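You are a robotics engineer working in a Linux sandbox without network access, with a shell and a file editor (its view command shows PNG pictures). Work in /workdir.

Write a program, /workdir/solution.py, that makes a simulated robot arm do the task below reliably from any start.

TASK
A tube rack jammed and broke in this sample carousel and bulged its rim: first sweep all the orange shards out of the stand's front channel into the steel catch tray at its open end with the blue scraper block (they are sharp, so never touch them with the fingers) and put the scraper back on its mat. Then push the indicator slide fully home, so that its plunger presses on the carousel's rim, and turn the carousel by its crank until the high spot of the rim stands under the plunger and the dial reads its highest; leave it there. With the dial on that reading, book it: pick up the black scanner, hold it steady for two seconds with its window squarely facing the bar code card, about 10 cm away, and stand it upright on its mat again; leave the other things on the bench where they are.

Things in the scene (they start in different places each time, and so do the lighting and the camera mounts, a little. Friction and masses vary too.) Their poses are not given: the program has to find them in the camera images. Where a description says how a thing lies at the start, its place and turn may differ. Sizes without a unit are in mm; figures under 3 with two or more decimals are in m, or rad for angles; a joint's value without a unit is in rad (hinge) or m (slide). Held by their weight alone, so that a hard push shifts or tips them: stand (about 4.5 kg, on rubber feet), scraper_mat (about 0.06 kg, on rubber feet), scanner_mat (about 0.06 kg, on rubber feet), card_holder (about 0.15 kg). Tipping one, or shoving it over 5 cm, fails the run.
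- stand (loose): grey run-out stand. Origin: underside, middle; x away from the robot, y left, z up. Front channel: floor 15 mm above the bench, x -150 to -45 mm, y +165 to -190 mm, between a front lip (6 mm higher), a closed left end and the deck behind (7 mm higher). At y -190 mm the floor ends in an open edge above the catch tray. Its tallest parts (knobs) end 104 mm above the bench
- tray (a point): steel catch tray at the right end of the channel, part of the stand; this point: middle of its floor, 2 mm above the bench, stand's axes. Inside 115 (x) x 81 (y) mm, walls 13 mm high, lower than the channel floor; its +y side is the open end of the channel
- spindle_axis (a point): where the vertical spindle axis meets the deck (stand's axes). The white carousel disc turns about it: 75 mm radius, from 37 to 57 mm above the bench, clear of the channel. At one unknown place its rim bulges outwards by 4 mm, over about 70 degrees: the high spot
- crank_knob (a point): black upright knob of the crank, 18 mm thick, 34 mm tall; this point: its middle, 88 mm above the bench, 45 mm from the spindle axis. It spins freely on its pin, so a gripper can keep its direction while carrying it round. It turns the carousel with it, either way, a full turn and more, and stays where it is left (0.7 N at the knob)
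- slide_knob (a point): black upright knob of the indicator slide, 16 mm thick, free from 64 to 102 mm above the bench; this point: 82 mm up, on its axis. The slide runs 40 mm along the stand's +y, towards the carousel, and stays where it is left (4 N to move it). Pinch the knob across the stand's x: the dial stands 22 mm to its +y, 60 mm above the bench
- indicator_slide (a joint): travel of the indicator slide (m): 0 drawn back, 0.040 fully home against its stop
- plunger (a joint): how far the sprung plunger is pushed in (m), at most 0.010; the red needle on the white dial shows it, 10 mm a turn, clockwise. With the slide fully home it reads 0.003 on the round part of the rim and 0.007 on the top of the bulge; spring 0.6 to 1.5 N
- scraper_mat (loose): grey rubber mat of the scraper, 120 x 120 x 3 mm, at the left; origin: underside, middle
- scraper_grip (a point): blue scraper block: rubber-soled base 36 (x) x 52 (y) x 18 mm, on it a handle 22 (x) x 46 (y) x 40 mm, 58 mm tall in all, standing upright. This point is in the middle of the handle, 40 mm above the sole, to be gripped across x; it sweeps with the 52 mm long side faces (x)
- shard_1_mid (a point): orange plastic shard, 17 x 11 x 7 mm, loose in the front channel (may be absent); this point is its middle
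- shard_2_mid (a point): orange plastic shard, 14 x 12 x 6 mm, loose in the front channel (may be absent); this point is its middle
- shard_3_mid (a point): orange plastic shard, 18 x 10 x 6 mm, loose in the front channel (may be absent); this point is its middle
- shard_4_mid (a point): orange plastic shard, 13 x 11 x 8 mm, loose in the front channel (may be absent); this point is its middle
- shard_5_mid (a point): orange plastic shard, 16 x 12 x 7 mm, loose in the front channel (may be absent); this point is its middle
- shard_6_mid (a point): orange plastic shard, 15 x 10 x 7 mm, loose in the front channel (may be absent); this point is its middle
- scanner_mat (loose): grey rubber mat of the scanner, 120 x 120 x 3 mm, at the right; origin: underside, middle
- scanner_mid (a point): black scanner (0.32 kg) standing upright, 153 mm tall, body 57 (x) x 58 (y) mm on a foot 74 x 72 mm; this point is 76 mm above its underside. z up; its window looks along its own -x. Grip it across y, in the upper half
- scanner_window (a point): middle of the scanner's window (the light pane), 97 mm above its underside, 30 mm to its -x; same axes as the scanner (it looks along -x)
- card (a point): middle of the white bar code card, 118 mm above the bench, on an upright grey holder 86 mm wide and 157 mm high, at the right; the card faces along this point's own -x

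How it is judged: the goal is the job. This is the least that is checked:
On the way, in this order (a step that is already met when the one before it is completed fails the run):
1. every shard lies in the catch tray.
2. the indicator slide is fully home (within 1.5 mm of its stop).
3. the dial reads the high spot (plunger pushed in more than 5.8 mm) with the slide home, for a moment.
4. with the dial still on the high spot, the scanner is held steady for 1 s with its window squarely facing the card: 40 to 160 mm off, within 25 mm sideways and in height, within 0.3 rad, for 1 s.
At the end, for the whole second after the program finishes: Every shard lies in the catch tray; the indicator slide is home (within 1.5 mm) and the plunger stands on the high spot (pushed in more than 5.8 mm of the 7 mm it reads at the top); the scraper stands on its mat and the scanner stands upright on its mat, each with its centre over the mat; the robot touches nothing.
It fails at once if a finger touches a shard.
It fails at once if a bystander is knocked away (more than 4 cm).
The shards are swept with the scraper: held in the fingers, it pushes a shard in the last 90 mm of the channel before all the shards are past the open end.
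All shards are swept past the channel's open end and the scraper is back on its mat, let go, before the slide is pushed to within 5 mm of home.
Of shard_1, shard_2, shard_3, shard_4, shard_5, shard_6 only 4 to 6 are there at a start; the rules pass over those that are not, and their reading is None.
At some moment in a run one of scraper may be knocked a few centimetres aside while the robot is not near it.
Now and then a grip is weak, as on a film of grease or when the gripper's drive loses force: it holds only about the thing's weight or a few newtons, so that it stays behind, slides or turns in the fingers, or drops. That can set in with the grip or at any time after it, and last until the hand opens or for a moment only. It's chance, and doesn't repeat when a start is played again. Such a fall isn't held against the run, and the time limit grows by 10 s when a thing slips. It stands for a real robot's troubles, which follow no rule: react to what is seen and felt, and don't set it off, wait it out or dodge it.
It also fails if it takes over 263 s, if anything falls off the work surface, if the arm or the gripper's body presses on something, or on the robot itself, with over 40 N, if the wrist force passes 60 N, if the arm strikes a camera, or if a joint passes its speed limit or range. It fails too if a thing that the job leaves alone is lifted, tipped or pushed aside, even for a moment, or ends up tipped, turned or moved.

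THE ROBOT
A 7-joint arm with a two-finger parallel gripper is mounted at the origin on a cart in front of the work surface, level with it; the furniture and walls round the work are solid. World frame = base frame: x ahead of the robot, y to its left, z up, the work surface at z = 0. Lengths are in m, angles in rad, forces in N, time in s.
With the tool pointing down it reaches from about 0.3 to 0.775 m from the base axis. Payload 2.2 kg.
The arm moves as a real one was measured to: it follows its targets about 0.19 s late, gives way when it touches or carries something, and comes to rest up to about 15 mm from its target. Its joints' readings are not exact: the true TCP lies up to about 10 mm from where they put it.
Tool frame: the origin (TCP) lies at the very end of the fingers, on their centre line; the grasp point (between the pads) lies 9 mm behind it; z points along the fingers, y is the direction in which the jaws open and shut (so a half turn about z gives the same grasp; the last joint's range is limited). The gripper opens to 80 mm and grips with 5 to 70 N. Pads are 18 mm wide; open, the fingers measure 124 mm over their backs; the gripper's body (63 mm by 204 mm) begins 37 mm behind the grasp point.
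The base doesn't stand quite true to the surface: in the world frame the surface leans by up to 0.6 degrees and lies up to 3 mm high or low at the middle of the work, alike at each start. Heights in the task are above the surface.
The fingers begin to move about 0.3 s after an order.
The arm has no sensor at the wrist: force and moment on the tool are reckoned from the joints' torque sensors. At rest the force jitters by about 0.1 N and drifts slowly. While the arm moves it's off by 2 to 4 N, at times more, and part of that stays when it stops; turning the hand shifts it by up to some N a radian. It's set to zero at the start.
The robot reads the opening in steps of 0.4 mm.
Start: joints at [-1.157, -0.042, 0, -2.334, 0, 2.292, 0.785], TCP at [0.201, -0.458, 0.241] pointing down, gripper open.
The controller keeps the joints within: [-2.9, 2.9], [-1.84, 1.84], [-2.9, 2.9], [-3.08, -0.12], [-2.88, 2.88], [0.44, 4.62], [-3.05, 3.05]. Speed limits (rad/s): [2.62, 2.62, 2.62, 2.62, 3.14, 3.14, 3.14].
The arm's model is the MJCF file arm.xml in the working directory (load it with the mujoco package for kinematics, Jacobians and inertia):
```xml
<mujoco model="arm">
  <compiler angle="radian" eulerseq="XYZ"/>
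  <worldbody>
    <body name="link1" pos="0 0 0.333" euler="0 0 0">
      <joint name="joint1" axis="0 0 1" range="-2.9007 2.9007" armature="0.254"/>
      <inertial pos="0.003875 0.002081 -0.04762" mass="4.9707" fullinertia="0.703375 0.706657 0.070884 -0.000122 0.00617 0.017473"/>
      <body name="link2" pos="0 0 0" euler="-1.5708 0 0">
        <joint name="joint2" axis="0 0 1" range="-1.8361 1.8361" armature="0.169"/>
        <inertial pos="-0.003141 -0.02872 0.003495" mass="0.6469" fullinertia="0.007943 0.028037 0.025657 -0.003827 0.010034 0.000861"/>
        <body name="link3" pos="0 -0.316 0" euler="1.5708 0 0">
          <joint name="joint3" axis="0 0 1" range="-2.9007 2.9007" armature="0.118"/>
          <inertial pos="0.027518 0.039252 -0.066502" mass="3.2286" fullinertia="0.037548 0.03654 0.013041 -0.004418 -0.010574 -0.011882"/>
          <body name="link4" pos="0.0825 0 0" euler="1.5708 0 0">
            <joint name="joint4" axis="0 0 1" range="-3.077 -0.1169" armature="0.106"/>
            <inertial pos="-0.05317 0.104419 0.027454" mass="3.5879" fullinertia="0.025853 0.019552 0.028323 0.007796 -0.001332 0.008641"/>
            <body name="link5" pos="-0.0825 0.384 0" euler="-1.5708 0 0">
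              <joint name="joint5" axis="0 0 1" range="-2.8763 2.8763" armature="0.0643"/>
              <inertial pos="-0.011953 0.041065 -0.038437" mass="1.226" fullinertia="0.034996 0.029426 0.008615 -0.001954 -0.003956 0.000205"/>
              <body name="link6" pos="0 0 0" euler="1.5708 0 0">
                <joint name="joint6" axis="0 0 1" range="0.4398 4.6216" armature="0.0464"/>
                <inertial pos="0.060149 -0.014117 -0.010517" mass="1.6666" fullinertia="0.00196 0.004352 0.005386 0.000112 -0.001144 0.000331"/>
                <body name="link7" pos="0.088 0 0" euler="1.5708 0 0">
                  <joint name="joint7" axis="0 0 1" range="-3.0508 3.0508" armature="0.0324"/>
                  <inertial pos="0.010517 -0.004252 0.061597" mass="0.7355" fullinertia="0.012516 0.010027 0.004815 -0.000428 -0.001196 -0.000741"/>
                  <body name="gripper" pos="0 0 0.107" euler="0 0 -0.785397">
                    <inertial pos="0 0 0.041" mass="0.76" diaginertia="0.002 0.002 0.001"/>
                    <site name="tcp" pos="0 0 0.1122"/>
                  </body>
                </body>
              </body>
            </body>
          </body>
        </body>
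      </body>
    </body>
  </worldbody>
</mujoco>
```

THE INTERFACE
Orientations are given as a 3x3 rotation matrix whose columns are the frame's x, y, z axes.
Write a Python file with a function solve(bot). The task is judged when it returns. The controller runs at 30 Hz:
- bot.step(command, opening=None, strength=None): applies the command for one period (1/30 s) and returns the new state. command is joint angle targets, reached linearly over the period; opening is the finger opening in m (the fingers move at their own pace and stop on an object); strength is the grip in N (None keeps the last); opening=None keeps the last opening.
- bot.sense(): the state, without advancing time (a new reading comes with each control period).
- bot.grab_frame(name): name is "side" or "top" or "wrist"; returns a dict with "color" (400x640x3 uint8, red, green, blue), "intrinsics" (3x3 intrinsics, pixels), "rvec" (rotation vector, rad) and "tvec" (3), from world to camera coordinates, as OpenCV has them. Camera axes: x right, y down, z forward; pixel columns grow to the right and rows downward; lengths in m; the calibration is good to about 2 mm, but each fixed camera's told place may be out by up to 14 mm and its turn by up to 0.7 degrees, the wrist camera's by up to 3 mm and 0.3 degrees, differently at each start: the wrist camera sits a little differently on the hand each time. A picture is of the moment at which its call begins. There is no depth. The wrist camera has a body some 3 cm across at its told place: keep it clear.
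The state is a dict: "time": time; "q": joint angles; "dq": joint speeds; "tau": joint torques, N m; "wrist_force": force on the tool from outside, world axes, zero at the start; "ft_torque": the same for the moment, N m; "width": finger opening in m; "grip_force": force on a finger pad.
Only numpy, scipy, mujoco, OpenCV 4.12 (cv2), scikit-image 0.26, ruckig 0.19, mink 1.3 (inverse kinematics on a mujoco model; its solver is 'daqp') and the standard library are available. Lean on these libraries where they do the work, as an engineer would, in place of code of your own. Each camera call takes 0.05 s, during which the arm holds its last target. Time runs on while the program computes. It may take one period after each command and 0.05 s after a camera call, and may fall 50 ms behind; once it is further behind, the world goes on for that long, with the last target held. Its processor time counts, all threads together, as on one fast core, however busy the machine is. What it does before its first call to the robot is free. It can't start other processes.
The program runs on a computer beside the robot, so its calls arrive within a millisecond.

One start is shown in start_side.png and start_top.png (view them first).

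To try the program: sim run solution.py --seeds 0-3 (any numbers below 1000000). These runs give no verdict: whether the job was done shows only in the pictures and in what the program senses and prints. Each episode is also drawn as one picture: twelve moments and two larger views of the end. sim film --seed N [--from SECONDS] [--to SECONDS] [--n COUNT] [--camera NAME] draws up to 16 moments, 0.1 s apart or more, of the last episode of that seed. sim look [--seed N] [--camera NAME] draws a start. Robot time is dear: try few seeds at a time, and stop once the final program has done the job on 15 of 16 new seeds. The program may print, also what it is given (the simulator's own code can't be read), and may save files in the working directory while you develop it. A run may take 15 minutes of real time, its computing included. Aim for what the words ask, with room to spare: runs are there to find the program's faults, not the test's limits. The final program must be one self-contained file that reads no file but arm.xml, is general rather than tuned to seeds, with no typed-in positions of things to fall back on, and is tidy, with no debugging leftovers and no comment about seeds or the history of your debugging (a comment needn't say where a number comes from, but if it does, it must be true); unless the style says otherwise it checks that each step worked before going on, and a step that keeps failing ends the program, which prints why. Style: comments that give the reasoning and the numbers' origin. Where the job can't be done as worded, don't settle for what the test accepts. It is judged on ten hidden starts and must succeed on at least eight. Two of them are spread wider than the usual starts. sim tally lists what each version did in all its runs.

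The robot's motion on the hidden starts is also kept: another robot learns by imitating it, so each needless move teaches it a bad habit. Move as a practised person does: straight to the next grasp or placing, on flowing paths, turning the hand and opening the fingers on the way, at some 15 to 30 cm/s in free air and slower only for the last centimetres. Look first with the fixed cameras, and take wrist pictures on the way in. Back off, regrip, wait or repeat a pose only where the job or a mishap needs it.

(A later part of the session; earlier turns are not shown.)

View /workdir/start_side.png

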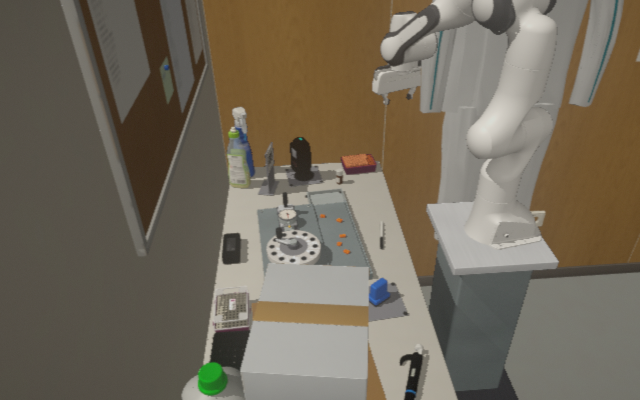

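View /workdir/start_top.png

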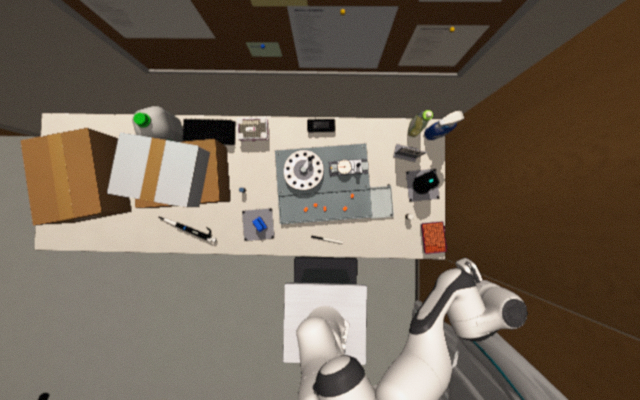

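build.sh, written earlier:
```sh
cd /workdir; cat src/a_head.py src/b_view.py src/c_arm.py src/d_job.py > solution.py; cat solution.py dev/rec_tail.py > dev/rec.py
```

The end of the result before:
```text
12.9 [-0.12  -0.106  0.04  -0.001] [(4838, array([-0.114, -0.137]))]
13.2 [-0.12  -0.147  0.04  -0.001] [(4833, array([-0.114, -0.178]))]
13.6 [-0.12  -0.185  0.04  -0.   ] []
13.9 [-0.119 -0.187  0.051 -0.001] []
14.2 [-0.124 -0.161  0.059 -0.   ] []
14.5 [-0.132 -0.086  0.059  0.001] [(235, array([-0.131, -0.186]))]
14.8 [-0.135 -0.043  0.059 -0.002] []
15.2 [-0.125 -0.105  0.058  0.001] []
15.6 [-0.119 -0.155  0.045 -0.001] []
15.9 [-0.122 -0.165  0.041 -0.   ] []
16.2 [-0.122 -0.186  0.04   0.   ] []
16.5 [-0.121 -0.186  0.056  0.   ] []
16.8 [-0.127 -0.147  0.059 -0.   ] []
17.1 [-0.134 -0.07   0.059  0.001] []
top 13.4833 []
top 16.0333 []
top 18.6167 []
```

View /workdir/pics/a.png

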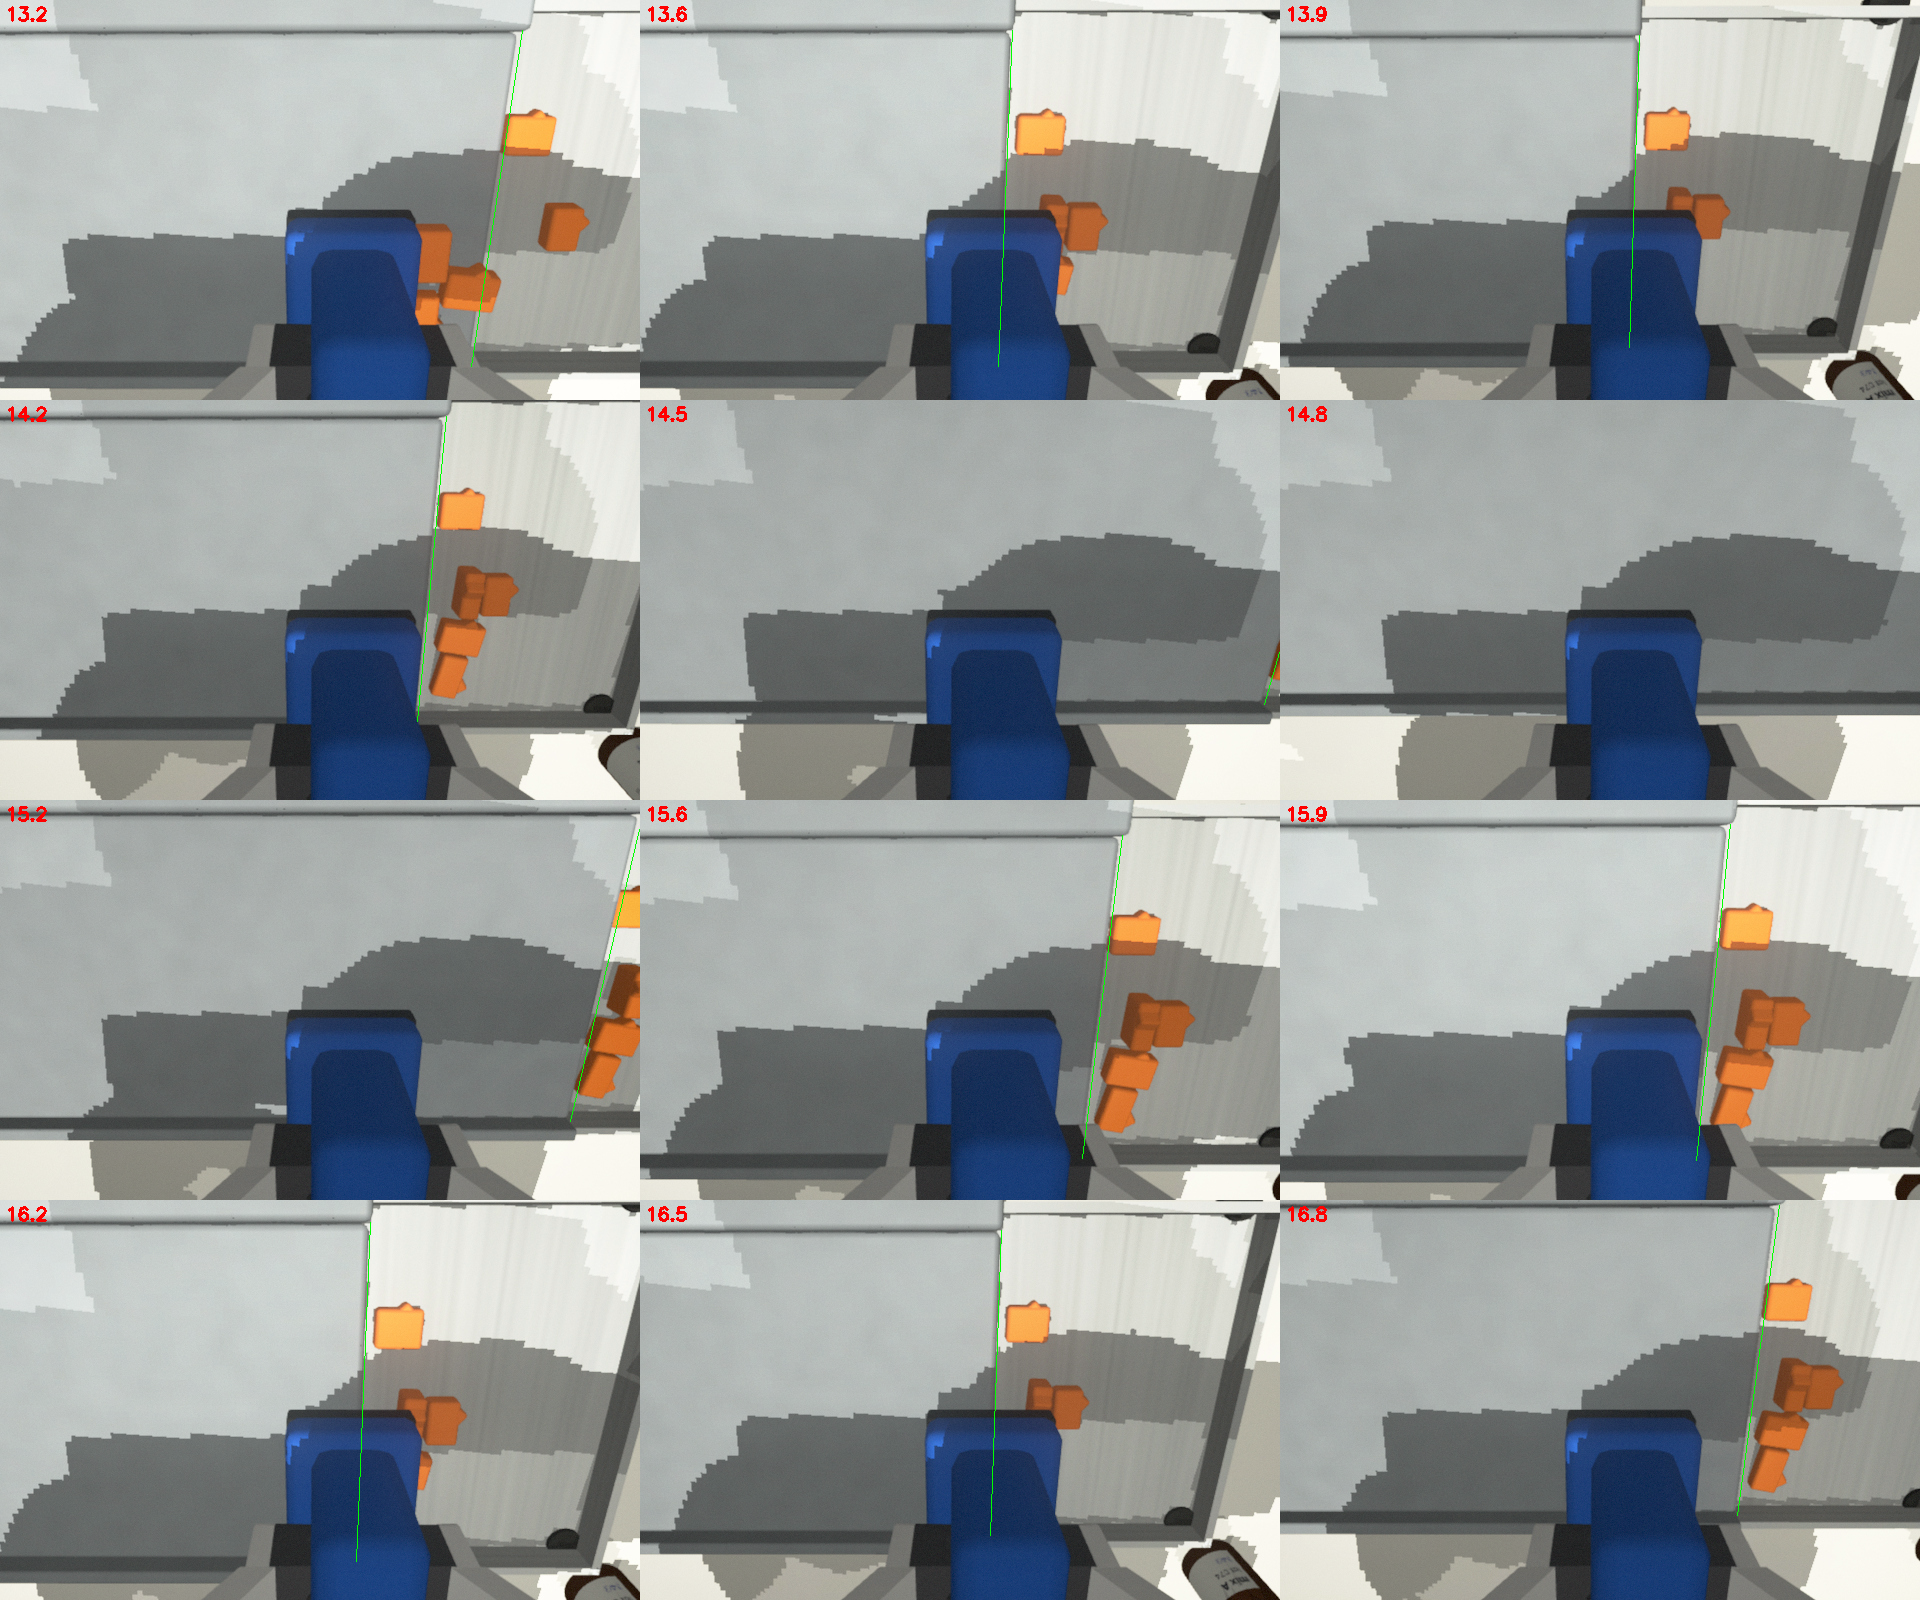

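```bash
cd /workdir && (cd dev && python - <<'E'
from ed import *
between('d_job.py',"        # The top camera is too coarse to tell the floor's","    def note_mat",'''        for patch, points in find_shards(view, last_y):
            middle, well_seen = points.mean(axis=0), view.from_wrist and in_clear_sight(patch).all()
            # A coarse or cut-off sighting can't tell the floor's last 12 mm from the tray.
            if not well_seen and middle[1] < CHANNEL_Y[0] + 0.012:
                continue
            others = [s for s in self.shards if np.linalg.norm(s.mean(axis=0) - middle) > 0.011]
            if well_seen or len(others) == len(self.shards):
                self.shards = others + [points]

''')
E
) && sh dev/build.sh && sim run dev/rec.py --seeds 103-105 2>&1 | grep -v "rec \|^    t "
```

```text
seed 103: ran (49.78 s, 0.24 s of it while the program computed)
  peaks (forces smoothed over 0.04 s; joint_speed as a share of its limit): {'wrist_N': 9.9, 'joint_speed': 0.5}
  printed:
    channel swept
    slide home: the dial reads 2.76 mm
    high spot: the dial reads 6.70 mm
    reading booked
    the scraper has been knocked aside
    the scraper has toppled
    job done
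seed 104: ran (42.96 s, 0.21 s of it while the program computed)
  peaks (forces smoothed over 0.04 s; joint_speed as a share of its limit): {'wrist_N': 10.43, 'joint_speed': 0.51}
  printed:
    channel swept
    slide home: the dial reads 2.76 mm
    high spot: the dial reads 6.69 mm
    reading booked
    the scraper has been knocked aside
    job done
seed 105: ran (35.55 s, 0.17 s of it while the program computed)
  peaks (forces smoothed over 0.04 s; joint_speed as a share of its limit): {'wrist_N': 8.06, 'joint_speed': 0.52}
  printed:
    channel swept
    slide home: the dial reads 2.76 mm
    high spot: the dial reads 6.67 mm
    reading booked
    job done
seed 103 drawn, picture: /workdir/pics/film_52_103.png
seed 104 drawn, picture: /workdir/pics/film_52_104.png
seed 105 drawn, picture: /workdir/pics/film_52_105.png
3 run
```

```bash
cd /workdir && awk 'length>110{print FNR": "$0}' solution.py; grep -n -i "seed\|debug\|todo\|DBG\|global" solution.py; sed -n '/^def rounded_box/,/^def find_shards/p' solution.py; sed -n '/    def pick_scraper/,/    def look_for_scraper/p' solution.py; sed -n '/    def scraper_is_on_mat/,$p' solution.py
```

```bash
cd /workdir && cat > dev/t_tmp.py <<'E'
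from load import *
for k in range(12):
    D=pickle.load(open(f'data/s{k}.pkl','rb'))
    f=D['top'] if isinstance(D,dict) and 'top' in D else D[0]['top'] if isinstance(D[0],dict) and 'top' in D[0] else None
    told=View.as_told(f);s,ph=find_stand(told);top=told.seen_from(s)
    print(k,s,find_scraper(top,np.array([-.1,.35,0]),.27),round(find_crank(top),2),find_scanner(top,np.array([0,-.4,0]),.3,.003),len(find_shards(top,-.178)))
E
python dev/t_tmp.py
```

```text
def rounded_box(size, bottom, radius):
    """Points that span an upright box whose upright and upper edges are rounded."""
    bulges = np.array([[1, 0, 0], [0, 1, 0], [0, 0, 1], [0.71, 0.71, 0], [0.71, 0, 0.71], [0, 0.71, 0.71]])
    upper = size * [0.5, 0.5, 1] - radius + radius * bulges
    corner = np.vstack([upper, at_height(upper[bulges[:, 2] == 0, :2], bottom)])
    return np.vstack([corner * [sx, sy, 1] for sx in (-1, 1) for sy in (-1, 1)])


# The blue parts of the scraper; the rubber sole under them is black (radii and sole measured).
SOLE = 0.0065
SCRAPER_PARTS = (rounded_box(SCRAPER_BASE, SOLE, 0.003), rounded_box(SCRAPER_HANDLE, SCRAPER_BASE[2], 0.006))


def toppled(points):
    """The scraper's points after tipping over towards its +x, about the edge of its sole.

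    It ends up on its base's upper edge and its handle's top, which is 7 mm narrower at 40 mm further
    on: 10 degrees past level.
    """
    width, _, height = SCRAPER_BASE
    on_its_side = (points - [width / 2, 0, height]) @ rotation([0, np.radians(100), 0]).T
    return on_its_side + [width / 2 + height, 0, 0]


TOPPLED_PARTS = tuple(toppled(part) for part in SCRAPER_PARTS)
TOPPLED_SOLE = toppled(np.vstack([rectangle(-0.018, 0.018, -0.026, 0.026, z) for z in (0, SOLE)]))


def in_channel(xy):
    return gap_to_box(np.asarray(xy[:2]), np.r_[CHANNEL_X, CHANNEL_Y]) == 0


def outside_of(corners, pixels):
    """How far each pixel lies outside the convex hull of the corners (negative: inside)."""
    hull = corners[cv2.convexHull(corners.astype(np.float32), returnPoints=False)[:, 0]]
    run = np.roll(hull, -1, axis=0) - hull
    normals = run[:, ::-1] * [1, -1] / np.linalg.norm(run, axis=1, keepdims=True)
    return (pixels @ normals.T - np.sum(hull * normals, axis=1)).max(axis=1)


def find_scraper(view, near, reach):
    """The scraper's (x, y, yaw, side), fitted to the blue outline; None if it isn't seen.

    The yaw is that of the hand that grips it, so its long side lies along the heading. The side is
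    0 if it stands, or 1 or -1 if it has toppled to the left or right of a stance at (x, y).
    """
    pixel = np.linalg.norm(view.origin - [*near[:2], 0.03]) / view.intrinsics[0, 0]
    blue = cv2.morphologyEx(view.tinted("blue"), cv2.MORPH_CLOSE, np.ones((3, 3), np.uint8))
    for patch in blobs(blue, 0.0008 / pixel ** 2):          # under half the base's area
        centre = view.on_plane(patch.mean(axis=0), 0.035)
        if np.linalg.norm(centre - near[:2]) < reach:
            break
    else:
        return None
    mask = np.zeros_like(view.grey)
    mask[patch[:, 1], patch[:, 0]] = 1
    outline = cv2.findContours(mask, cv2.RETR_EXTERNAL, cv2.CHAIN_APPROX_NONE)[0][0][:, 0]
    if view.from_wrist:
        u, v = outline.T
        visible = in_clear_sight(outline) | (u > 270) & (u < 440) & (v < 397)   # or between the fingers
        if visible.mean() < 0.5:
            return None
        outline = outline[visible]
    outline = outline[::max(1, len(outline) // 60)]
    ground = FLOOR_Z if in_channel(centre) else MAT_Z / 2   # mat or bench: either is near enough

    def misfit(pose, fallen):
        def placed(points):
            return place(points, pose + [0, 0, np.pi / 2]) + [0, 0, ground]

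        outside = np.minimum(*(outside_of(view.project(placed(part)), outline)
                               for part in (TOPPLED_PARTS if fallen else SCRAPER_PARTS)))
        if fallen:
            sole = placed(TOPPLED_SOLE)
            if (view.origin - sole[4]) @ (sole[0] - sole[4]) > 0:       # facing the camera, it hides blue
                outside = np.maximum(outside, -outside_of(view.project(sole), outline))
        return outside + 0.5            # the outline runs through the centres of its pixels

    def fit(start, fallen=False):
        """The mean misfit in m, and the result."""
        result = least_squares(misfit, start, args=[fallen], loss="soft_l1", x_scale=[0.01, 0.01, 0.3],
                               xtol=1e-3, ftol=1e-3, max_nfev=12)
        x, y, yaw = result.x
        return np.mean(np.abs(result.fun)) * pixel, (x, y, wrap(yaw, np.pi), fallen * np.sign(np.cos(yaw)))

    best = fit(np.r_[centre, near[2]])
    # The patch's own long axis is the second guess, in case the block has been turned.
    if not view.from_wrist or best[0] > 0.0008:
        best = min(best, fit(np.r_[centre, long_axis(view.on_plane(patch, 0.035))]))
    # Only the wrist camera is fine enough to tell a toppled block; its blue lies 48 mm from its stance.
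    if view.from_wrist and best[0] > 0.0012:
        middle = view.on_plane(patch.mean(axis=0), ground + 0.022)
        starts = [np.r_[middle - 0.048 * heading(yaw + np.pi / 2), yaw] for yaw in np.arange(12) * np.pi / 6]
        starts.sort(key=lambda start: np.abs(misfit(start, True)).mean())
        best = min([best] + [fit(start, True) for start in starts[:2]])
    return np.array(best[1]) if best[0] < (0.0018 if view.from_wrist else 0.005) else None


def blade_end(view):
    """The pixel at which the held scraper's base ends on the wrist camera's side; None if it's gone.

    That is where the blue ends, going up the picture from between the fingers. Glare can wash out
    the shaded end face, so a faint blue is enough; the black sole beyond it has none.
    """
    _, green, blue = np.median(view.color[FINGER_ROW:120:-1, BETWEEN_FINGERS], axis=1).T
    length = np.argmin(blue > 1.15 * green + 5)
    return np.array([np.mean(BETWEEN_FINGERS), FINGER_ROW - length + 1]) if length > 30 else None


def find_shards(view, last_y):
    def pick_scraper(self, travel_z):
        arm, far = self.arm, True

        def grasp():
            x, y, yaw, side = self.scraper
            arm.grip(ASTRIDE if side else OPENING)
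            if side:
                return plan_righting(self.scraper)[0] + [0, 0, 0.015, 0]
            return np.array([x, y, self.scraper_ground(self.scraper) + SCRAPER_GRIP_Z, yaw])

        def locate(view):
            nonlocal far
            if not self.calibration.marks_used:
                return None
            self.note_shards(view)
            self.rim.append(trace_rim(view))
            found = find_scraper(view, self.scraper, 0.15)
            if found is None and far and np.linalg.norm(arm.pose[:2] - self.scraper[:2]) < 0.27:
                # It may have been knocked aside meanwhile: check while the arm does not yet hide it.
                far, found = False, find_scraper(self.top_view(), self.scraper, 0.15)
                if found is not None and np.linalg.norm(found[:2] - self.scraper[:2]) < 0.010:
                    found = None
            if found is None:
                return None
            self.scraper = found
            return grasp()

        for _ in range(TRIES + 2):      # standing it up again may take some of these
            bow = np.zeros(2)
            if not self.calibration.marks_used:
                # Swing round the base, over the channel, where the wrist camera sees the stand's marks.
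                bow[0] = CHANNEL_X[1] - (arm.goal[0] + self.scraper[0]) / 2
            enter_z = self.scraper_ground(self.scraper) + SCRAPER_HANDLE[2] + 0.015
            arrival = self.hop(grasp(), travel_z, CLEAR_OF_KNOBS, enter_z, bow)
            reached = self.home_in(arrival, enter_z, locate)
            if reached and self.scraper[3]:
                self.right_scraper()
            elif reached and self.close(40, SCRAPER_HANDLE[0]):
                # The pads centre the block between them, but leave it where it is along its length.
                view, pose = self.wrist_view(), arm.pose
                self.blade = blade_end(view)
                if self.blade is not None:
                    end = view.on_plane(self.blade, pose[2] - SCRAPER_GRIP_Z + SOLE)
                    self.blade_offset = (end - pose[:2]) @ heading(pose[3]) - HALF_BLADE
                    return
            self.look_for_scraper()
            travel_z = OVER_KNOBS
        raise Failure("could not get the scraper upright and into the fingers")

    def right_scraper(self):
        """From just above the toppled scraper, roll it onto its sole."""
        print("the scraper has toppled")
        arm = self.arm
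        way = plan_righting(self.scraper)
        self.play(arm.move(*way[0], speed=0.05, start=arm.end - 0.2).end)
        arm.yielding = np.array([0, 0, 1])
        arm.add(Stroke.through(way - way[0], 0.05))
        self.play()
        arm.yielding = np.zeros(3)
        self.scraper[3] = 0

    def look_for_scraper(self):
    def scraper_is_on_mat(self):
        """It may be knocked aside at any time.

        The mat's edge is 60 mm from its middle. Across the block the limit is tighter, since toppling,
        which the top camera can't see, moves it 48 mm that way.
        """
        top = self.top_view()
        found = find_scraper(top, self.mat, 0.2)
        if found is not None and self.off_mat_middle(found) > 0.015:
            self.note_mat(top)
        self.scraper = np.r_[self.mat[:2], 0, 0] if found is None else found
        if found is not None and self.off_mat_middle(found) < 0.052 and abs(found[1] - self.mat[1]) < 0.042:
            return True
        print("the scraper has been knocked aside")
        return False

    # ---- the slide and the crank

    def note_carousel(self, view):
        """Trace the rim, and refine the crank's angle if its knob is in the picture."""
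        self.rim.append(trace_rim(view))
        around = at_height(SPINDLE + CRANK_RADIUS * heading(self.crank + np.array([[-0.4], [0.4]])), 0.0)
        if not in_clear_sight(view.project(around + [[0, 0, 0.075], [0, 0, KNOB_TOP]]), 10).all():
            return False
        found = find_crank(view, self.crank, 0.4)
        if found is None or abs(wrap(found - self.crank)) > 0.3:
            return False
        self.crank = found
        return True

    def push_slide(self):
        arm = self.arm
        yaw = slide_grip_yaw(SLIDE_KNOB, self.card)

        def grasp():
            return np.r_[SLIDE_KNOB + [0, self.slide], SLIDE_GRIP_Z, yaw]

        def locate(view):
            self.note_carousel(view)
            dial = read_dial(view)
            if dial is None:
                return None
            self.slide = dial[0]
            return grasp()

        for _ in range(TRIES):
            on_mat = self.off_mat_middle(arm.goal) < 0.060
            leave_z = MAT_Z + SCRAPER_HANDLE[2] + 0.010 if on_mat else CLEAR_OF_KNOBS
            arrival = self.hop(grasp(), OVER_KNOBS, leave_z, CLEAR_OF_KNOBS)
            reached = self.home_in(arrival, CLEAR_OF_KNOBS, locate)
            if not self.scraper_is_on_mat():            # it must be, before the slide is pushed
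                arm.brake()
                self.use_scraper(OVER_KNOBS)
                continue
            if reached and self.close(40, 0.016):
                self.shove_slide()
            self.let_go(OPENING)
            # The needle magnifies the slide's last 3 mm. At the stop it shows 0.25 mm less than the
            # task's figure (measured), so this is within 0.3 mm of home.
            dial = read_dial(self.wrist_view())
            if dial is not None and dial[0] > SLIDE_TRAVEL - 0.003 and dial[1] > DIAL_ROUND - 0.00055:
                print(f"slide home: the dial reads {dial[1] * 1000:.2f} mm")
                return
        raise Failure("could not push the slide home")

    def shove_slide(self):
        """With its knob in the fingers, push the slide to its stop."""
        arm = self.arm
        # The slide takes 4 N (task); aiming 7 mm past the stop leans on it with as much again.
        arm.yielding, arm.push = np.array([1, 1, 0]), np.array([0, 4.5, 0])
        arm.move(y=SLIDE_KNOB[1] + SLIDE_TRAVEL + 0.007, speed=0.07)
        try:
            self.play()
        except Slipped:
            print("the slide's knob slipped")
            self.held_width = None
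            arm.brake(0.1)
        # Take the load off, or the hand would spring on as the fingers open.
        arm.push = np.zeros(3)
        arm.move(*arm.pose[:2])

    def look_down_on(self, xy, z):
        """A wrist picture from straight above; only for when those taken in passing fall short."""
        self.arm.brake()
        self.hop(np.r_[xy, z, np.pi / 2], z, CLEAR_OF_KNOBS, z)
        self.play()
        return self.wrist_view()

    def survey_carousel(self):
        view = self.look_down_on(SPINDLE, 0.220)
        self.rim, self.crank = [trace_rim(view)], find_crank(view)
        if not self.calibration.marks_used or self.crank is None or find_bulge(self.rim) is None:
            raise Failure("the wrist camera does not show the carousel's holes, crank and high spot")

    def turn_crank(self):
        """Turn the high spot, found on the rim's outline, the short way to the plunger."""
        arm, yaw = self.arm, self.arm.goal[3]

        def grasp():
            return np.r_[SPINDLE + CRANK_RADIUS * heading(self.crank), CRANK_GRIP_Z, yaw]

        def locate(view):
            return grasp() if self.note_carousel(view) else None

        # A higher arc than the knobs need, as it lets the wrist camera see more of the rim.
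        arrival = self.hop(grasp(), OVER_KNOBS + 0.02, CLEAR_OF_KNOBS, CLEAR_OF_KNOBS)
        reached = self.home_in(arrival, CLEAR_OF_KNOBS, locate)
        bulge = find_bulge(self.rim)
        turned = reached and bulge is not None and self.close(30, 0.018)
        if turned:
            self.calibration.holes_moved = True
            start, turn = self.crank, wrap(PLUNGER_ANGLE - bulge)
            turn += np.radians(2.5) * np.tanh(turn / 0.1)           # the disc trails the hand (measured)

            def arc(share):
                return np.r_[CRANK_RADIUS * (heading(start + share * turn) - heading(start)), 0, 0]

            arm.add(Stroke(arc(1), 0.09, arc, CRANK_RADIUS * abs(turn)))
            try:
                self.play(arm.end - 0.2)
            except Slipped:
                print("the crank's knob slipped")
                arm.brake()
                turned = False
        self.let_go(OPENING)
        return turned

    def set_high_spot(self):
        """Turn the crank, then read the dial in passing. Returns the hop to the scanner, under way."""
        dial = None

        def look(view):
            nonlocal dial
            dial = read_dial(view, SLIDE_TRAVEL)
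            # With the needle's 0.25 mm shortfall, this is within 0.25 mm of the very top.
            return dial is not None and dial[1] > DIAL_HIGH - 0.0005

        for _ in range(TRIES):
            if self.turn_crank():
                arrival = self.hop_to_scanner(CLEAR_OF_KNOBS)
                high = self.play(arrival - 0.9, look)
                if not high:
                    arrival, high = None, look(self.look_down_on(HUB[:2] + [0, 0.020], OVER_SCANNER))
                if high:
                    print(f"high spot: the dial reads {dial[1] * 1000:.2f} mm")
                    return arrival
            print("not yet on the high spot")
            self.survey_carousel()
            if abs(wrap(find_bulge(self.rim) - PLUNGER_ANGLE)) < np.radians(5):
                self.push_slide()       # the high spot is in place, so it is the slide that falls short
        raise Failure("could not bring the dial to its highest reading")

    # ---- the scanner

    def scanner_ground(self, xy):
        """The height of what is under the scanner's middle; its mat, when it is near its first place."""
        under = [part[4] for part in STAND_PARTS[:-1] if gap_to_box(xy[:2], part) == 0]
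        return max(under + [MAT_Z if np.linalg.norm(xy[:2] - self.scanner_home[:2]) < 0.07 else 0.0])

    @staticmethod
    def foot_is_level(xy):
        return min(gap_to_box(xy[:2], part) for part in STAND_PARTS) > FOOT_RADIUS - 0.003

    def scanner_grasp(self, pose):
        return np.r_[pose[:2], self.scanner_ground(pose) + SCANNER_GRIP_Z, pose[2]]

    def over_scanner(self, z):
        """A height given for the scanner on its mat, for the scanner where it stands now."""
        return z + self.scanner_ground(self.scanner) - MAT_Z

    def hop_to_scanner(self, leave_z):
        return self.hop(self.scanner_grasp(self.scanner), self.over_scanner(OVER_SCANNER), leave_z,
                        self.over_scanner(CLEAR_OF_SCANNER))

    def spot_scanner(self, view):
        """Update the scanner's pose; returns the grasp for it, or None if its lamp is not seen."""
        found = find_scanner(view, self.scanner, 0.08, self.scanner_ground(self.scanner))
        if found is None:
            return None
        self.scanner = found
        return self.scanner_grasp(found)

    def pick_scanner(self, arrival):
        self.arm.grip(FULL_OPENING)
        for _ in range(TRIES):
            arrival = arrival or self.hop_to_scanner(self.over_scanner(CLEAR_OF_SCANNER))
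            if (self.home_in(arrival, self.over_scanner(CLEAR_OF_SCANNER), self.spot_scanner)
                    and self.close(60, SCANNER_WIDTH)):
                self.pane = pane_row(self.wrist_view())
                if self.pane is not None:
                    return
            self.release_scanner()
            arrival = None
        raise Failure("could not pick up the scanner with its window to the front")

    def check_scanner(self, view, rows=6):
        """The pane moves 1.4 rows for each millimetre that the scanner sinks in the fingers."""
        row = pane_row(view)
        if row is None or abs(row - self.pane) > rows:
            raise Slipped

    def carry_scanner(self, goal, set_down):
        """Plan a low way, on which a dropped scanner would not fall far, to a pose (x, y, yaw)."""
        arm = self.arm
        bow, underside = plan_scanner_way(arm.goal, goal, self.card)
        carry_z = underside + SCANNER_GRIP_Z
        end = self.scanner_grasp(goal) - [0, 0, 0.001, 0] if set_down else np.r_[goal[:2], carry_z, goal[2]]
        arm.push = np.array([0, 0, SCANNER_WEIGHT])
        self.hop(end, carry_z, carry_z - 0.008, carry_z - 0.006 * set_down, bow, speed=0.18)

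    def release_scanner(self):
        """Let go, rise clear of the scanner and see where it stands."""
        self.let_go(FULL_OPENING)
        self.rise_to(self.over_scanner(OVER_SCANNER - 0.015))
        if self.spot_scanner(self.wrist_view()) is not None:
            return
        self.rise_to(OVER_SCANNER + 0.08)
        if self.spot_scanner(self.wrist_view()) is None:
            raise Failure("the scanner is not seen standing upright")

    def save_scanner(self):
        """After a slip: if it still hangs in the fingers, stand it down here or, over the stand, on its mat.

        Its top is domed, so once it has sunk a centimetre the pads only squeeze it out. It has then
        landed, or nearly, and the hand had best stop and open.
        """
        arm = self.arm
        arm.brake(0.2)
        try:
            self.check_scanner(self.wrist_view(), rows=14)
            if self.foot_is_level(arm.goal):
                arm.move(z=self.scanner_grasp(arm.goal)[2], speed=0.15)
            else:
                arm.move(z=arm.goal[2] + 0.010)
                self.carry_scanner(self.scanner_home, True)
            self.play(arm.end - 0.3)
        except Slipped:
            arm.brake(0.2)
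        self.scanner = arm.goal[[0, 1, 3]]

    def book_reading(self, arrival):
        arm, booked = self.arm, False
        for attempt in range(TRIES + 1):
            self.pick_scanner(None if attempt else arrival)
            if attempt == 0:
                self.scanner_home = self.scanner
            try:
                # Picked off the stand's edge it may sit askew: then it goes by way of its mat.
                if not booked and (attempt == 0 or self.foot_is_level(self.scanner)):
                    self.carry_scanner(plan_reading(self.card), False)
                    self.play(arm.end + 2.1, self.check_scanner)    # 2 s, and the arm's lag
                    booked = True
                    print("reading booked")
                self.carry_scanner(self.scanner_home, True)
                self.play(arm.end - 0.4, self.check_scanner)
                self.scanner = self.scanner_home
            except Slipped:
                print("the scanner slipped")
                self.save_scanner()
            self.release_scanner()
            if booked and np.linalg.norm(self.scanner[:2] - self.scanner_home[:2]) < 0.015:
                return
        raise Failure("the scanner keeps slipping")

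    def run(self):
        self.use_scraper(self.arm.goal[2])
        print("channel swept")
        self.push_slide()
        self.book_reading(self.set_high_spot())
        if not self.scraper_is_on_mat():
            self.use_scraper(OVER_SCANNER)
            self.rise_to(OVER_KNOBS)
            found = find_scraper(self.wrist_view(), self.mat, 0.045)
            if found is None or found[3]:
                raise Failure("the scraper does not stand on its mat")


def solve(bot):
    try:
        Job(bot).run()
        print("job done")
    except Failure as failure:
        print(f"stopped: {failure}")
```

```text
Traceback (most recent call last):
  File "/workdir/dev/t_tmp.py", line 5, in <module>
    told=View.as_told(f);s,ph=find_stand(told);top=told.seen_from(s)
  File "<string>", line 115, in as_told
TypeError: 'NoneType' object is not subscriptable
```

```bash
cd /workdir && (cd dev && python -c "
from ed import *
sub('d_job.py',('arrival - 0.9, look','arrival - 0.6, look'),('''        def grasp():
            x, y, yaw, side = self.scraper
''','''        def grasp():
            \"\"\"Open the fingers to suit the block as last seen, and give the hand's goal.\"\"\"
            x, y, yaw, side = self.scraper
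'''),('''    def pick_scraper(self, travel_z):
''','''    def pick_scraper(self, travel_z):
        \"\"\"Grip the scraper across its handle, standing it up first if it has toppled.\"\"\"
'''))") && sh dev/build.sh; grep -n "pkl" dev/t_top.py dev/probe0.py | head -5; python -c "
import pickle;D=pickle.load(open('data/s0.pkl','rb'));print(type(D),[type(x) for x in D],[list(x) for x in D if isinstance(x,dict)])"
```

```text
dev/t_top.py:8:    s,fr=pickle.load(open(f'data/s{i}.pkl','rb'));t0=time.time()
dev/probe0.py:5:    k=len(glob.glob('/workdir/data/start_*.pkl'))
dev/probe0.py:8:    pickle.dump((s,fr),open(f'/workdir/data/start_{h}.pkl','wb'))
<class 'tuple'> [<class 'dict'>, <class 'dict'>] [['time', 'q', 'dq', 'tau', 'wrist_force', 'ft_torque', 'grip_force', 'width'], ['top', 'side', 'wrist']]
```

```bash
cd /workdir && sed -i "s/^    f=D\['top'\].*/    f=D[1]['top']/" dev/t_tmp.py && python dev/t_tmp.py && sim run solution.py --seeds 200-203
```

```text
0 [ 0.5716  0.0363 -0.1292] [-0.2554  0.288   0.4232  0.    ] 0.38 [ 0.0304 -0.4154  0.    ] 6
1 [0.5597 0.0355 0.1079] [-0.1887  0.3176  0.2718  0.    ] 6.01 [-0.0812 -0.3646  0.    ] 6
2 [ 0.5488 -0.0168 -0.1079] [-0.1739  0.2717  0.5855  0.    ] 0.04 [ 0.082  -0.3239  0.    ] 5
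3 [0.5398 0.0547 0.077 ] [-0.1918  0.269  -0.0658  0.    ] 5.84 [-0.0221 -0.425   0.    ] 5
4 [ 0.5468 -0.0068 -0.1079] [-0.2362  0.2815 -0.2461  0.    ] 0.13 [ 0.0044 -0.3483  0.    ] 4
5 [ 0.5633  0.0309 -0.0628] [-0.2465  0.2945  0.3216  0.    ] 5.64 [-0.0589 -0.4124  0.    ] 5
6 [ 0.569   0.0292 -0.0687] [-0.1985  0.2624 -0.2679  0.    ] 0.13 [ 0.0439 -0.3723  0.    ] 4
7 [0.5614 0.0217 0.0071] [-0.1227  0.2414 -0.2238  0.    ] 5.68 [-0.0381 -0.3704  0.    ] 5
8 [0.5769 0.0053 0.0628] [-0.1605  0.2849 -0.6266  0.    ] 0.51 [-0.0511 -0.4003  0.    ] 5
9 [0.5806 0.0115 0.0581] [-0.2139  0.3073  0.0992  0.    ] 0.3 [-0.1015 -0.3789  0.    ] 6
10 [ 0.5377 -0.0076 -0.0924] [-0.1911  0.2877 -0.1063  0.    ] 0.04 [ 0.0533 -0.3602  0.    ] 4
11 [ 0.5418  0.0322 -0.1268] [-0.2526  0.2292  0.1     0.    ] 5.75 [-0.0387 -0.3839  0.    ] 4
seed 200: ran (43.13 s, 0.16 s of it while the program computed)
  peaks (forces smoothed over 0.04 s; joint_speed as a share of its limit): {'wrist_N': 9.28, 'joint_speed': 0.51}
  printed:
    channel swept
    slide home: the dial reads 2.76 mm
    not yet on the high spot
    high spot: the dial reads 6.65 mm
    reading booked
    job done
seed 201: ran (37.36 s, 0.14 s of it while the program computed)
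  peaks (forces smoothed over 0.04 s; joint_speed as a share of its limit): {'wrist_N': 8.25, 'joint_speed': 0.51}
  printed:
    channel swept
    slide home: the dial reads 2.76 mm
    high spot: the dial reads 6.66 mm
    reading booked
    job done
seed 202: ran (36.94 s, 0.24 s of it while the program computed)
  peaks (forces smoothed over 0.04 s; joint_speed as a share of its limit): {'wrist_N': 7.81, 'joint_speed': 0.48}
  printed:
    channel swept
    slide home: the dial reads 2.75 mm
    high spot: the dial reads 6.68 mm
    reading booked
    job done
seed 203: ran (37.0 s, 0.13 s of it while the program computed)
  peaks (forces smoothed over 0.04 s; joint_speed as a share of its limit): {'wrist_N': 9.06, 'joint_speed': 0.49}
  printed:
    channel swept
    slide home: the dial reads 2.74 mm
    high spot: the dial reads 6.59 mm
    reading booked
    job done
seed 200 drawn, picture: /workdir/pics/film_56_200.png
seed 201 drawn, picture: /workdir/pics/film_56_201.png
seed 202 drawn, picture: /workdir/pics/film_56_202.png
seed 203 drawn, picture: /workdir/pics/film_56_203.png
4 run
```

```bash
cd /workdir && sim film --seed 200 --from 21 --to 33 --n 16 --camera wrist; python -c "
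import cv2,numpy as np
cv2.imwrite('pics/a.png',np.vstack([cv2.imread(f'pics/film_56_{s}.png')[675:] for s in range(200,204)]))"
```

View /workdir/pics/part_8_200.png

View /workdir/pics/a.png

```text
picture: /workdir/pics/part_8_200.png
```

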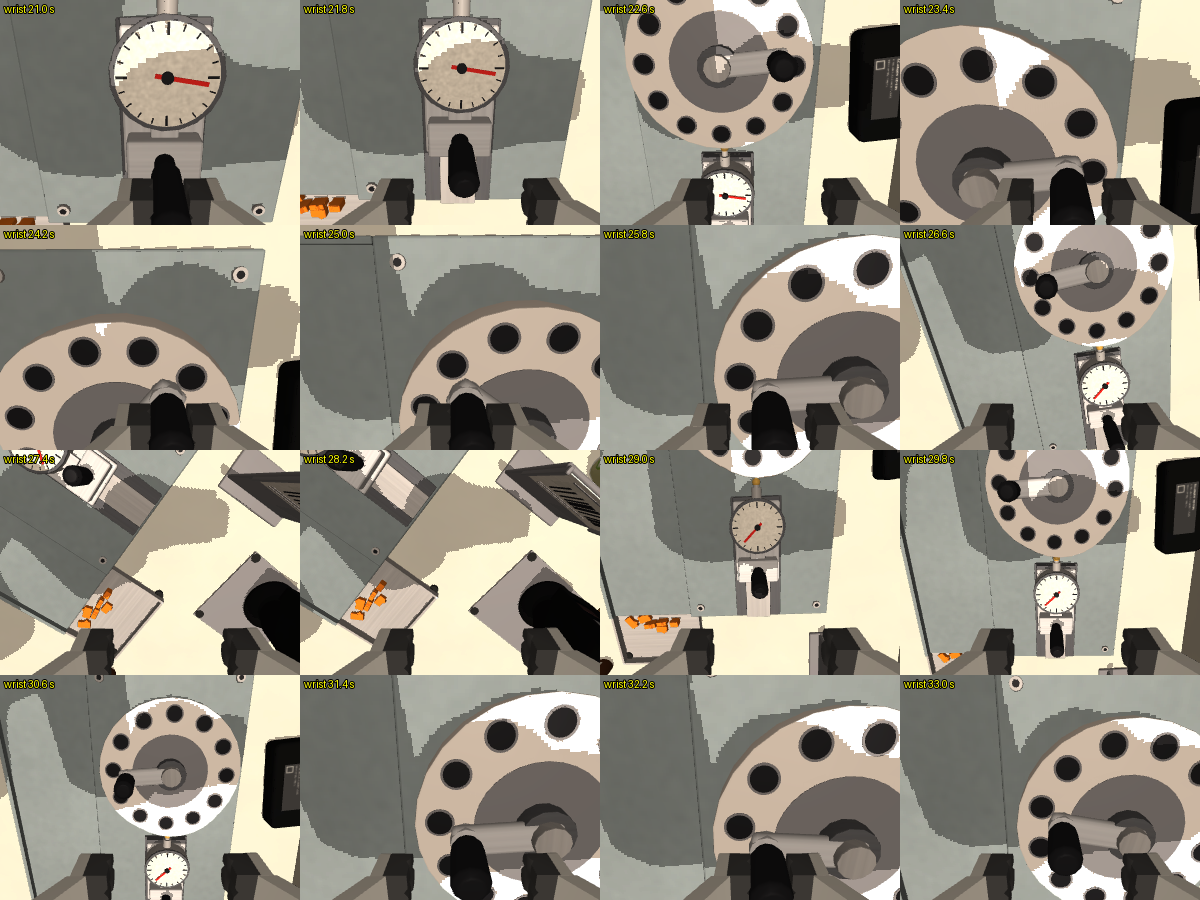

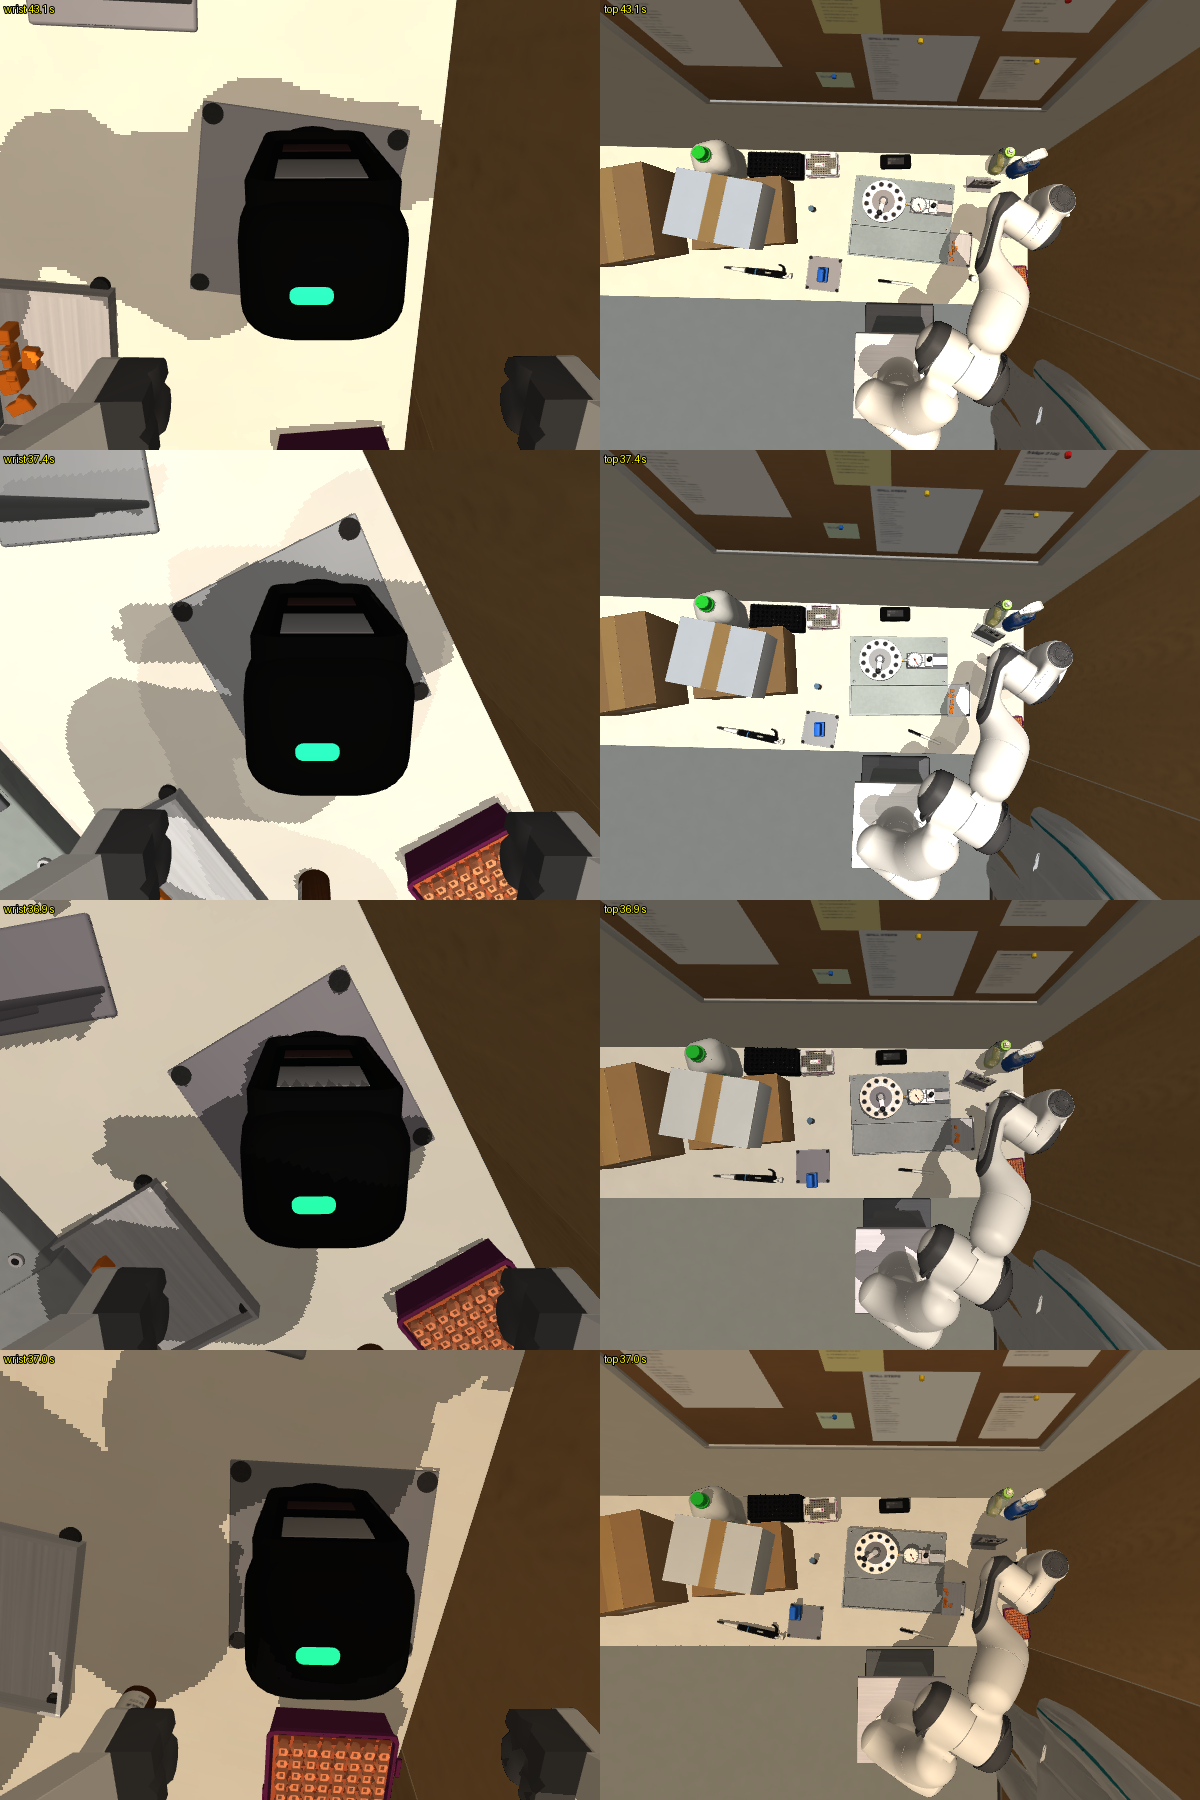

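```bash
cd /workdir && sim run dev/rec.py --seeds 200,203 2>&1 | grep "seed\|rec\|spot" | cut -c1-100
```

```text
seed 200: ran (41.6 s, 0.17 s of it while the program computed)
    not yet on the high spot
    high spot: the dial reads 6.69 mm
    rec efdb7c cal [ 0.      0.0055  0.006   0.      0.0133 -0.0036  0.0043 -0.0008  0.0008  0.0005 
seed 203: ran (37.13 s, 0.18 s of it while the program computed)
    high spot: the dial reads 6.68 mm
    rec 32f774 cal [ 0.      0.0047  0.0072  0.0006  0.0137 -0.0046 -0.0002  0.001  -0.0004  0.0003 
seed 200 drawn, picture: /workdir/pics/film_58_200.png
seed 203 drawn, picture: /workdir/pics/film_58_203.png
```

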